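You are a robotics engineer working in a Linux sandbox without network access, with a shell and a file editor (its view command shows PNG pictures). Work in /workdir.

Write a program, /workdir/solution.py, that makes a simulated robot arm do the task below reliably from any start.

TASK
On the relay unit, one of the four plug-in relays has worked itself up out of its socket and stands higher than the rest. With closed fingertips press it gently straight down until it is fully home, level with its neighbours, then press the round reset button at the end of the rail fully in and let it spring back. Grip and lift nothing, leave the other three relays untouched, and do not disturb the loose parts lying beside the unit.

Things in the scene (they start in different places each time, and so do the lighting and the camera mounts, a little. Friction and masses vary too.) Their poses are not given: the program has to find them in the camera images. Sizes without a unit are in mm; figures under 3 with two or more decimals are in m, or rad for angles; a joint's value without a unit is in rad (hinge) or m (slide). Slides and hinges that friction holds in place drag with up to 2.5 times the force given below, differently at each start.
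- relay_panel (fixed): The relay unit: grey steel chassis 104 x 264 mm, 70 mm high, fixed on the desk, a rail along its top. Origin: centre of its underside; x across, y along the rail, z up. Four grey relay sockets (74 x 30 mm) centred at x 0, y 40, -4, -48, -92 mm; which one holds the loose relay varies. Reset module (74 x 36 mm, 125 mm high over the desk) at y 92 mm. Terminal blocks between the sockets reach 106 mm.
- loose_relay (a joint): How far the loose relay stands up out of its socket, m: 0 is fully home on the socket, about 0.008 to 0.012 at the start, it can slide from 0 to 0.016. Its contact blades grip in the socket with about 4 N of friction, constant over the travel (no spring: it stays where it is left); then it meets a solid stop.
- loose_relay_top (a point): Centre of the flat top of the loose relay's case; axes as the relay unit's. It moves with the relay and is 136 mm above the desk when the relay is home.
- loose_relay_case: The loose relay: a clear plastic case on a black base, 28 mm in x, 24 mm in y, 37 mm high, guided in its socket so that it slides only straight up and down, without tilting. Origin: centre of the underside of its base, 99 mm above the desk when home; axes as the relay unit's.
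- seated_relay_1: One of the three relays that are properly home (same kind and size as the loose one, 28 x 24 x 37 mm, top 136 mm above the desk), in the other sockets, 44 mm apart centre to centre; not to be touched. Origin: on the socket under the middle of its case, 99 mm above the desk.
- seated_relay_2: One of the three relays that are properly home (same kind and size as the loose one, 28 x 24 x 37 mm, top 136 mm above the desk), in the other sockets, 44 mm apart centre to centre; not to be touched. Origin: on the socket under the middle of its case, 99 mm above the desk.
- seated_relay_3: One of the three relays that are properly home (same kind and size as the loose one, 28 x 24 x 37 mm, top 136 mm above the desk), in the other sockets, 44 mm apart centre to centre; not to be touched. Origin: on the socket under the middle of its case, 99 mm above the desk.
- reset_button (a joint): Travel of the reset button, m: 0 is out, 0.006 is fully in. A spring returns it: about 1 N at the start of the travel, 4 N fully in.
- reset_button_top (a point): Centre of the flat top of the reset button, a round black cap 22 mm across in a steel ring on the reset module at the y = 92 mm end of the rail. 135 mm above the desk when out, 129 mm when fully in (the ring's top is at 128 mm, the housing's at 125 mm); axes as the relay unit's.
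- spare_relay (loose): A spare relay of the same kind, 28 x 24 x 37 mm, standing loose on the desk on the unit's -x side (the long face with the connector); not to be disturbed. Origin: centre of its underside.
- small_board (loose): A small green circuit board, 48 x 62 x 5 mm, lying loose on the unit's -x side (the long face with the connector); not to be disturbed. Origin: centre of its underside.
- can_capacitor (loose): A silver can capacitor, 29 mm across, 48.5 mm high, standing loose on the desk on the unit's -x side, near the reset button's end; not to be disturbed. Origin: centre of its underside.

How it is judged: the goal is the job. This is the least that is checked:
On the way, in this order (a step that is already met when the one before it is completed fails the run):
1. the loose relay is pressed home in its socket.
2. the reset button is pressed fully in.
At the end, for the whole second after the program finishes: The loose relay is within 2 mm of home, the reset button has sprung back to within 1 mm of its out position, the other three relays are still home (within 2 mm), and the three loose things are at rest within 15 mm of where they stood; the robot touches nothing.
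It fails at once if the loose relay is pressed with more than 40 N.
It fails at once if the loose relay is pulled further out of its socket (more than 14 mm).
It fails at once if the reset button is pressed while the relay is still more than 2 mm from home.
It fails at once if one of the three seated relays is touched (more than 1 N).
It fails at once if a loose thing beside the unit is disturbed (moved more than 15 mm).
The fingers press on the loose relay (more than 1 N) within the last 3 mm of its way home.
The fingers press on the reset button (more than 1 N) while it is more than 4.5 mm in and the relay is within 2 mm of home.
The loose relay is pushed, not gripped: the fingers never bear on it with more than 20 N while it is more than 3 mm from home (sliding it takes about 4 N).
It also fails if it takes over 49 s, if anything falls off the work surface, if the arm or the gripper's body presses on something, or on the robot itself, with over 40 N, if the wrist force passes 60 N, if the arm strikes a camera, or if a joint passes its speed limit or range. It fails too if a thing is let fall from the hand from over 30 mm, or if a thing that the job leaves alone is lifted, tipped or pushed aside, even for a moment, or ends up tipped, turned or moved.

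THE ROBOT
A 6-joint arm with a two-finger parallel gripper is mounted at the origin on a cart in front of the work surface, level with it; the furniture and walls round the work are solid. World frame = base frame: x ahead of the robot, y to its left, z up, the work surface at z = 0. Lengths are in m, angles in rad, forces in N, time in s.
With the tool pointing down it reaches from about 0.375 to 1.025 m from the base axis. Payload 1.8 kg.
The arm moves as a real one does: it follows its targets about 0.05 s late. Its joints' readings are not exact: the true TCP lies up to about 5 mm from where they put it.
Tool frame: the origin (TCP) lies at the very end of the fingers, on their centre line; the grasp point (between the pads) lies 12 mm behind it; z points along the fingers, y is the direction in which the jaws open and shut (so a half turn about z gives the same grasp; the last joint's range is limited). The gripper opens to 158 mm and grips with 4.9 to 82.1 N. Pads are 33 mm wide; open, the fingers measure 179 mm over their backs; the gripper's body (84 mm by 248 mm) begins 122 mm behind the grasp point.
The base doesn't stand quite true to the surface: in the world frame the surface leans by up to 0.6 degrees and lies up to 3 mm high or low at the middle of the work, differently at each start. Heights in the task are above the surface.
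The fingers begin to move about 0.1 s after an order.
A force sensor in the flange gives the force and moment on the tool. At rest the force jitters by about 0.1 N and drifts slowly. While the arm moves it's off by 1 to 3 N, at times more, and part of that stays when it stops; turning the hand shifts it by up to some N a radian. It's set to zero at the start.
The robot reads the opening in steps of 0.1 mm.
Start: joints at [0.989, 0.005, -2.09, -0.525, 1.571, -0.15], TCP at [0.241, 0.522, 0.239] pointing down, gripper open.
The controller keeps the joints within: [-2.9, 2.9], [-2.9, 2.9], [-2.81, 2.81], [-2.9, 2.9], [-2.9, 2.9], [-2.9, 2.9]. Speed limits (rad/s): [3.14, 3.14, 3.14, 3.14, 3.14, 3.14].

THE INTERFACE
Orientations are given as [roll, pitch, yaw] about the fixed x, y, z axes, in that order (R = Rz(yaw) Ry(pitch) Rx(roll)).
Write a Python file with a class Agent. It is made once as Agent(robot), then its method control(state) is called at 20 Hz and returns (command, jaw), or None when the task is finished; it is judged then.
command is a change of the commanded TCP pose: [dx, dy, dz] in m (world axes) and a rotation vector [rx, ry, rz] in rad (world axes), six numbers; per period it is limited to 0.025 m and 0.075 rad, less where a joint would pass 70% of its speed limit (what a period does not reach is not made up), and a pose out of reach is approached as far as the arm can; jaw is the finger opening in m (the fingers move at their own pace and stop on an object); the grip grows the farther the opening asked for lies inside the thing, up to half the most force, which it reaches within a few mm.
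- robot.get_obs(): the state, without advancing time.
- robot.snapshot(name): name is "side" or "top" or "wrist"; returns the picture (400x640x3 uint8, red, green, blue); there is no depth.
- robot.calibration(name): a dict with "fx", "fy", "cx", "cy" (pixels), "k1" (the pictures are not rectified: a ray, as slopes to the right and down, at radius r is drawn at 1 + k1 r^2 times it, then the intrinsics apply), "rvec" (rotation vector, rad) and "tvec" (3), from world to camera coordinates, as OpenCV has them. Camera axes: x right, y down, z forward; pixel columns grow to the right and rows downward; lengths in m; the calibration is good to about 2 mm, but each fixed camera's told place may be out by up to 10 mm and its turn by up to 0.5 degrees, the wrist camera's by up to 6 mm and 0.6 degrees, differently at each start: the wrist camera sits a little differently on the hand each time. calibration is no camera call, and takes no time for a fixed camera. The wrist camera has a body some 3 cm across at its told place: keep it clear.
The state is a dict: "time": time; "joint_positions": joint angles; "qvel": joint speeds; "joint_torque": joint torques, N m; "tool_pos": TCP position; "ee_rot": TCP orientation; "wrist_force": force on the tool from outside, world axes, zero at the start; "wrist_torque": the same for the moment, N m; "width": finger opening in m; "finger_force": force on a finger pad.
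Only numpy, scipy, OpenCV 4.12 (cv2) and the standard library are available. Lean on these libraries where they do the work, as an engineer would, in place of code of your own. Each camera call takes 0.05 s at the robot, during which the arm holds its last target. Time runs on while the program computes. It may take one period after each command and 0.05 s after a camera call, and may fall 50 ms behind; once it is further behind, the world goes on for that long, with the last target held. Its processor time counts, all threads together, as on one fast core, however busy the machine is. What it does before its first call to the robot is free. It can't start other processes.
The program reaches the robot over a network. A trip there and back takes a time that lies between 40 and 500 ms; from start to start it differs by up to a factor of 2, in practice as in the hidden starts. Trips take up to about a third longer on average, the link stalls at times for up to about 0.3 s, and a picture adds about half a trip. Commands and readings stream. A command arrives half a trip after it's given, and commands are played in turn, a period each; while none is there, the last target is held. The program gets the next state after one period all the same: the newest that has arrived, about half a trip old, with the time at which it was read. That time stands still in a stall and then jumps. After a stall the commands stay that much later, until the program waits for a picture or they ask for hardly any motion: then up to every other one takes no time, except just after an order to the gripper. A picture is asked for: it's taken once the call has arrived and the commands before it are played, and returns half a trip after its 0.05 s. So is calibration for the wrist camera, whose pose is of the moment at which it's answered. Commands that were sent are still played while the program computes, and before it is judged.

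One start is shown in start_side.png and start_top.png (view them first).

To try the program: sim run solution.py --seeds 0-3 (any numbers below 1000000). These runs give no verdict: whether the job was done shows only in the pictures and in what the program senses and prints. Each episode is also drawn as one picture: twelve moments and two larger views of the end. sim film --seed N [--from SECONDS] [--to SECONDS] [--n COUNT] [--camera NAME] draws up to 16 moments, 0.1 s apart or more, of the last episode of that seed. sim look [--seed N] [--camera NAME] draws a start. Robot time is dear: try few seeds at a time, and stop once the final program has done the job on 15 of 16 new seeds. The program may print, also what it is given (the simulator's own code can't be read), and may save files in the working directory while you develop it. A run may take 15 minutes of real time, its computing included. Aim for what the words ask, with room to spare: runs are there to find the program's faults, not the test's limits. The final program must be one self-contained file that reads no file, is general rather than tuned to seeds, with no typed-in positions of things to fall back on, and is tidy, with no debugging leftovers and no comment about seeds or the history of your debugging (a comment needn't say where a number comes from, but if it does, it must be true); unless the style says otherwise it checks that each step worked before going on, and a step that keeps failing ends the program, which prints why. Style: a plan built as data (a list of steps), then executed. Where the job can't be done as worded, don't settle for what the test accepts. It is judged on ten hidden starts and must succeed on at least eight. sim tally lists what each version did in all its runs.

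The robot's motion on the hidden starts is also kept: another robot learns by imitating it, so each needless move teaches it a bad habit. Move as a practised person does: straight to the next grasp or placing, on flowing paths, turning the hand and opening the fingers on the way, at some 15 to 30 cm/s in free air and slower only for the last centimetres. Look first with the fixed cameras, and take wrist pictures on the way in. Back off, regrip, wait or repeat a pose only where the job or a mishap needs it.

View /workdir/start_side.png

View /workdir/start_top.png

```bash
cd /workdir; ls -la; sim --help; sim run --help; sim look --help; sim film --help; nproc
```

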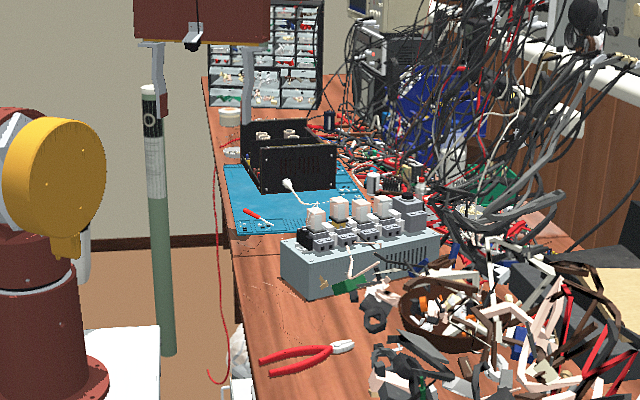

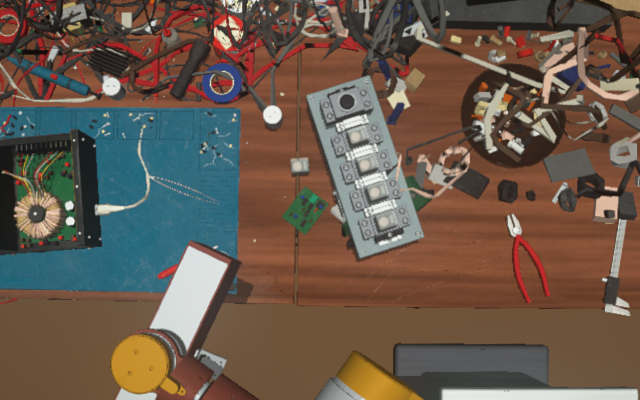

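```text
total 888
drwxr-xr-x  3 agent agent   4096 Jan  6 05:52 .
drwxr-xr-x 23 root  root    4096 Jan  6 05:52 ..
drwxr-xr-x  2 agent agent   4096 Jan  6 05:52 pics
-rw-r--r--  1 agent agent 524837 Jan  1  1970 start_side.png
-rw-r--r--  1 agent agent 367616 Jan  1  1970 start_top.png
usage: sim [-h] {run,look,film,tally} ...

positional arguments:
  {run,look,film,tally}

options:
  -h, --help            show this help message and exit
usage: sim run [-h] [--seeds SEEDS] [--film] program

positional arguments:
  program

options:
  -h, --help     show this help message and exit
  --seeds SEEDS
  --film
usage: sim look [-h] [--seed SEED] [--camera CAMERA]

options:
  -h, --help       show this help message and exit
  --seed SEED
  --camera CAMERA
usage: sim film [-h] [--seed SEED] [--from START] [--to STOP] [--n N]
                [--camera CAMERA]

options:
  -h, --help       show this help message and exit
  --seed SEED
  --from START
  --to STOP
  --n N
  --camera CAMERA
4
```

```bash
cd /workdir; for s in 0 1 2 3; do sim look --seed $s; done; sim look --seed 0 --camera wrist; ls -la pics; sim tally; python3 -c "import cv2,scipy,sys;print(cv2.__version__,scipy.__version__,sys.version)"; pip list 2>/dev/null
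```

```text
picture: /workdir/pics/look_1.png
picture: /workdir/pics/look_2.png
picture: /workdir/pics/look_3.png
picture: /workdir/pics/look_4.png
picture: /workdir/pics/look_5.png
total 2416
drwxr-xr-x 2 agent agent   4096 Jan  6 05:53 .
drwxr-xr-x 3 agent agent   4096 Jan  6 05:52 ..
-rw-r--r-- 1 agent agent 525215 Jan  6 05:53 look_1.png
-rw-r--r-- 1 agent agent 526141 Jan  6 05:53 look_2.png
-rw-r--r-- 1 agent agent 525020 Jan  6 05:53 look_3.png
-rw-r--r-- 1 agent agent 529722 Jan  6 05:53 look_4.png
-rw-r--r-- 1 agent agent 344957 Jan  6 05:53 look_5.png
no runs yet
4.12.0 1.16.1 3.13.15 (main, Aug  5 2026, 12:25:43) [GCC 15.3.0]
```

```bash
cd /workdir; for s in 0 1 2 3 4 5 6 7; do sim look --seed $s --camera top; done; python3 -c "
import cv2,numpy as np
im=[cv2.imread(f'pics/look_{i}.png') for i in range(1,14)]
print([i.shape for i in im])
cv2.imwrite('m1.png',np.vstack([np.hstack(im[0:2]),np.hstack(im[2:4])]))
cv2.imwrite('m2.png',np.vstack([np.hstack(im[5:7]),np.hstack(im[7:9]),np.hstack(im[9:11]),np.hstack(im[11:13])]))
"
```

View /workdir/m1.png

View /workdir/m2.png

View /workdir/pics/look_5.png

```text
picture: /workdir/pics/look_6.png
picture: /workdir/pics/look_7.png
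picture: /workdir/pics/look_8.png
picture: /workdir/pics/look_9.png
picture: /workdir/pics/look_10.png
picture: /workdir/pics/look_11.png
picture: /workdir/pics/look_12.png
picture: /workdir/pics/look_13.png
[(400, 640, 3), (400, 640, 3), (400, 640, 3), (400, 640, 3), (400, 640, 3), (400, 640, 3), (400, 640, 3), (400, 640, 3), (400, 640, 3), (400, 640, 3), (400, 640, 3), (400, 640, 3), (400, 640, 3)]
```

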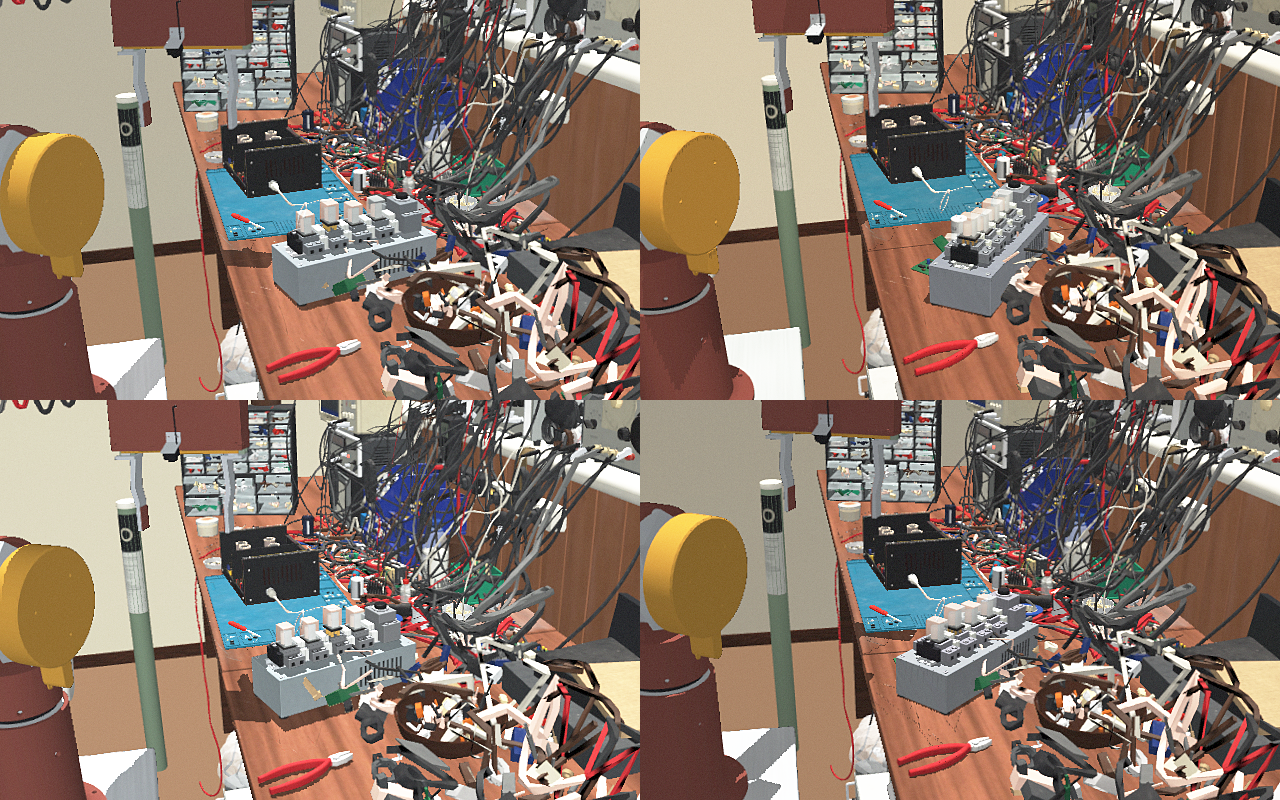

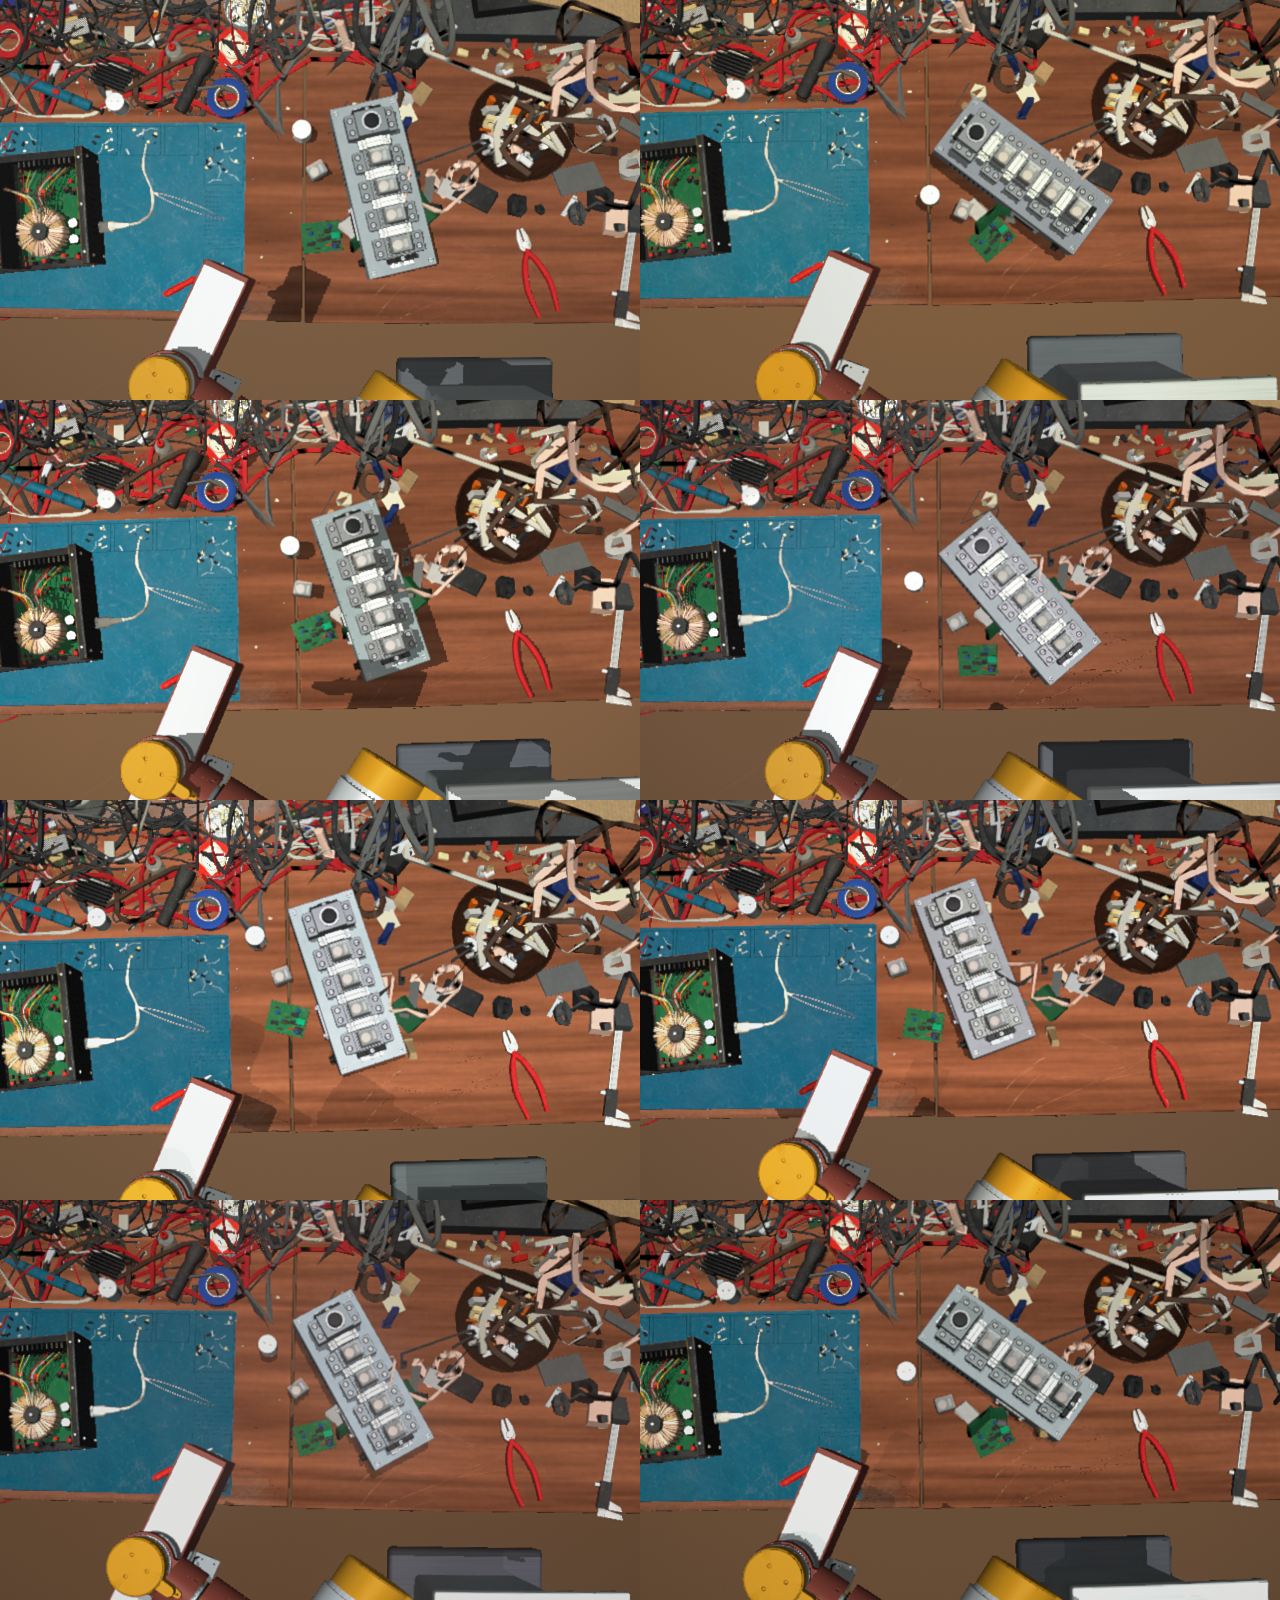

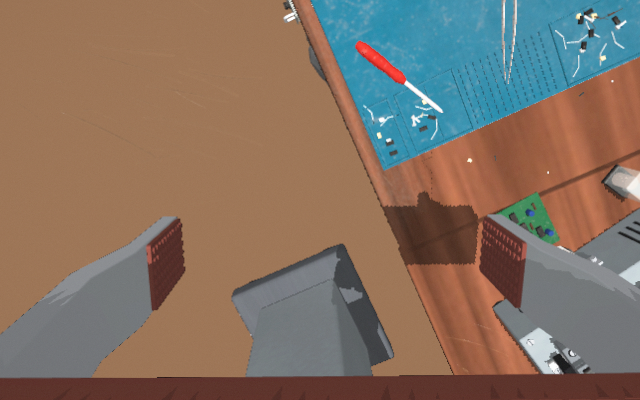

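```bash
cd /workdir; mkdir -p data; cat > probe.py <<'E'
import numpy as np, pickle, time, os
class Agent:
    def __init__(s, robot):
        s.r=robot; s.k=0
        d={}
        d['obs']=robot.get_obs(); print(d['obs'])
        for n in ('top','side','wrist'):
            d[n]=(robot.snapshot(n),robot.calibration(n)); print(n,d[n][1],robot.get_obs()['time'])
        pickle.dump(d,open('/workdir/data/p_%d.pkl'%(time.time()*1000),'wb'))
    def control(s,st):
        return None
E
sim run probe.py --seeds 0-3; ls data
```

```text
seed 0: ran (2.3 s)
  peaks (forces smoothed over 0.04 s; joint_speed as a share of its limit): {'wrist_N': 0.7, 'joint_speed': 0.0}
  printed:
    {'time': 0.0, 'joint_positions': array([ 0.98852343,  0.00558345, -2.0996691 , -0.51867632,  1.57094951,
           -0.15054433]), 'qvel': array([-4.46289481e-03,  7.09007622e-03, -7.57386102e-03,  5.49648353e-03,
           -6.50910433e-03, -1.85928093e-05]), 'joint_torque': array([-1.68318229e-02, -3.88038243e+01,  2.34554395e+01, -5.33972243e+00,
           -2.19013221e-02,  7.12425855e-03]), 'tool_pos': array([0.23681898, 0.51656528, 0.23194069]), 'ee_rot': array([-3.1390744 ,  0.01557843,  1.13908617]), 'wrist_force': array([0., 0., 0.]), 'wrist_torque': array([-5.82390398e-05, -8.19441896e-04,  4.95688925e-04]), 'finger_force': 0.0, 'width': 0.15789}
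    top {'fx': 895.9936686665867, 'fy': 895.9936686665867, 'cx': 311.01814637850015, 'cy': 191.9659238458996, 'k1': -0.14213136273625596, 'rvec': array([ 2.16710855, -2.16794457,  0.10539567]), 'tvec': array([0.38197124, 0.48643153, 1.37294177])} 0.2
    side {'fx': 746.3283895384347, 'fy': 746.3283895384347, 'cx': 327.27795620145173, 'cy': 202.58167209422692, 'k1': -0.1748794078483215, 'rvec': array([ 1.9078874 , -0.25830668,  0.14249242]), 'tvec': array([-0.35241922,  0.26827369,  0.91963777])} 0.5083
    wrist {'fx': 445.58635451626935, 'fy': 445.58635451626935, 'cx': 315.83023301546166, 'cy': 193.0549933042629, 'k1': -0.010883737463167705, 'rvec': array([-2.84606315,  0.6229103 ,  0.07739812]), 'tvec': array([0.00813692, 0.52248353, 0.59623163])} 0.9167
seed 1: ran (2.42 s)
  peaks (forces smoothed over 0.04 s; joint_speed as a share of its limit): {'wrist_N': 0.71, 'joint_speed': 0.0}
  printed:
    {'time': 0.0, 'joint_positions': array([ 0.98862699,  0.00560133, -2.09974343, -0.51873112,  1.57100265,
           -0.15049114]), 'qvel': array([-0.00449999,  0.00738363, -0.00827756,  0.00521825, -0.00373202,
            0.00046577]), 'joint_torque': array([-2.08240100e-01, -3.84666947e+01,  2.35880053e+01, -5.35399738e+00,
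           -9.46497585e-03,  1.63866201e-02]), 'tool_pos': array([0.2367391 , 0.51657924, 0.23189978]), 'ee_rot': array([-3.13901708,  0.01560758,  1.13913659]), 'wrist_force': array([0., 0., 0.]), 'wrist_torque': array([0.0094978 , 0.0063315 , 0.00357887]), 'finger_force': 0.0, 'width': 0.15789}
    top {'fx': 895.9936686665867, 'fy': 895.9936686665867, 'cx': 311.01814637850015, 'cy': 191.9659238458996, 'k1': -0.14213136273625596, 'rvec': array([ 2.16732624, -2.20886982,  0.07962707]), 'tvec': array([0.3777629 , 0.44044107, 1.38119984])} 0.2083
    side {'fx': 746.3283895384347, 'fy': 746.3283895384347, 'cx': 327.27795620145173, 'cy': 202.58167209422692, 'k1': -0.1748794078483215, 'rvec': array([ 1.95330908, -0.24630107,  0.13643412]), 'tvec': array([-0.36591347,  0.25728941,  0.9334794 ])} 0.5333
    wrist {'fx': 445.58635451626935, 'fy': 445.58635451626935, 'cx': 315.83023301546166, 'cy': 193.0549933042629, 'k1': -0.010883737463167705, 'rvec': array([-2.84577707,  0.6227509 ,  0.07758503]), 'tvec': array([0.00817382, 0.52228497, 0.59620564])} 1.025
seed 2: ran (2.18 s)
  peaks (forces smoothed over 0.04 s; joint_speed as a share of its limit): {'wrist_N': 0.1, 'joint_speed': 0.0}
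  printed:
    {'time': 0.0, 'joint_positions': array([ 0.98853478,  0.00552824, -2.09048739, -0.51834599,  1.57087172,
           -0.15047391]), 'qvel': array([-0.00303413, -0.00038656,  0.00197215,  0.00023122, -0.0031667 ,
           -0.0005227 ]), 'joint_torque': array([ 3.01741115e-02, -3.84666048e+01,  3.08642090e+01, -5.50894130e+00,
           -1.87009446e-02, -1.25549543e-02]), 'tool_pos': array([0.23941149, 0.52047127, 0.23706258]), 'ee_rot': array([-3.14048774,  0.00678434,  1.13901218]), 'wrist_force': array([0., 0., 0.]), 'wrist_torque': array([-0.0001458 ,  0.00137982,  0.00104052]), 'finger_force': 0.0, 'width': 0.15789}
    top {'fx': 895.9936686665867, 'fy': 895.9936686665867, 'cx': 311.01814637850015, 'cy': 191.9659238458996, 'k1': -0.14213136273625596, 'rvec': array([ 2.12992556, -2.19622529,  0.0969255 ]), 'tvec': array([0.38488476, 0.46007703, 1.3939876 ])} 0.175
    side {'fx': 746.3283895384347, 'fy': 746.3283895384347, 'cx': 327.27795620145173, 'cy': 202.58167209422692, 'k1': -0.1748794078483215, 'rvec': array([ 1.90470938, -0.2387123 ,  0.14656467]), 'tvec': array([-0.3717611 ,  0.28388296,  0.91932058])} 0.425
    wrist {'fx': 445.58635451626935, 'fy': 445.58635451626935, 'cx': 315.83023301546166, 'cy': 193.0549933042629, 'k1': -0.010883737463167705, 'rvec': array([-2.85462398,  0.62507854,  0.07265488]), 'tvec': array([0.00704618, 0.52927354, 0.59788381])} 0.8083
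seed 3: ran (2.34 s)
  peaks (forces smoothed over 0.04 s; joint_speed as a share of its limit): {'wrist_N': 0.7, 'joint_speed': 0.0}
  printed:
    {'time': 0.0, 'joint_positions': array([ 0.98843361,  0.00559942, -2.09968159, -0.51873472,  1.57086871,
           -0.15050175]), 'qvel': array([-0.00518219,  0.00745269, -0.00659762,  0.00709783, -0.00562178,
           -0.00038764]), 'joint_torque': array([ 2.52475887e-01, -3.89843245e+01,  2.33995467e+01, -5.31588955e+00,
            8.50245769e-03, -2.25839271e-03]), 'tool_pos': array([0.23689165, 0.51653906, 0.23193612]), 'ee_rot': array([-3.13915944,  0.01556106,  1.13895373]), 'wrist_force': array([0., 0., 0.]), 'wrist_torque': array([-0.00747709,  0.00117112,  0.00569997]), 'finger_force': 0.0, 'width': 0.15789}
    top {'fx': 895.9936686665867, 'fy': 895.9936686665867, 'cx': 311.01814637850015, 'cy': 191.9659238458996, 'k1': -0.14213136273625596, 'rvec': array([ 2.15752387, -2.18467443,  0.09861777]), 'tvec': array([0.37140934, 0.45912984, 1.39119676])} 0.2083
    side {'fx': 746.3283895384347, 'fy': 746.3283895384347, 'cx': 327.27795620145173, 'cy': 202.58167209422692, 'k1': -0.1748794078483215, 'rvec': array([ 1.93675493, -0.20817096,  0.19629504]), 'tvec': array([-0.37421446,  0.23793274,  0.92309887])} 0.4917
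    wrist {'fx': 445.58635451626935, 'fy': 445.58635451626935, 'cx': 315.83023301546166, 'cy': 193.0549933042629, 'k1': -0.010883737463167705, 'rvec': array([-2.84603887,  0.62312551,  0.07720174]), 'tvec': array([0.00805561, 0.52251567, 0.59623   ])} 0.9583
4 run
p_1799214843487.pkl
p_1799214843579.pkl
p_1799214843862.pkl
p_1799214844065.pkl
```

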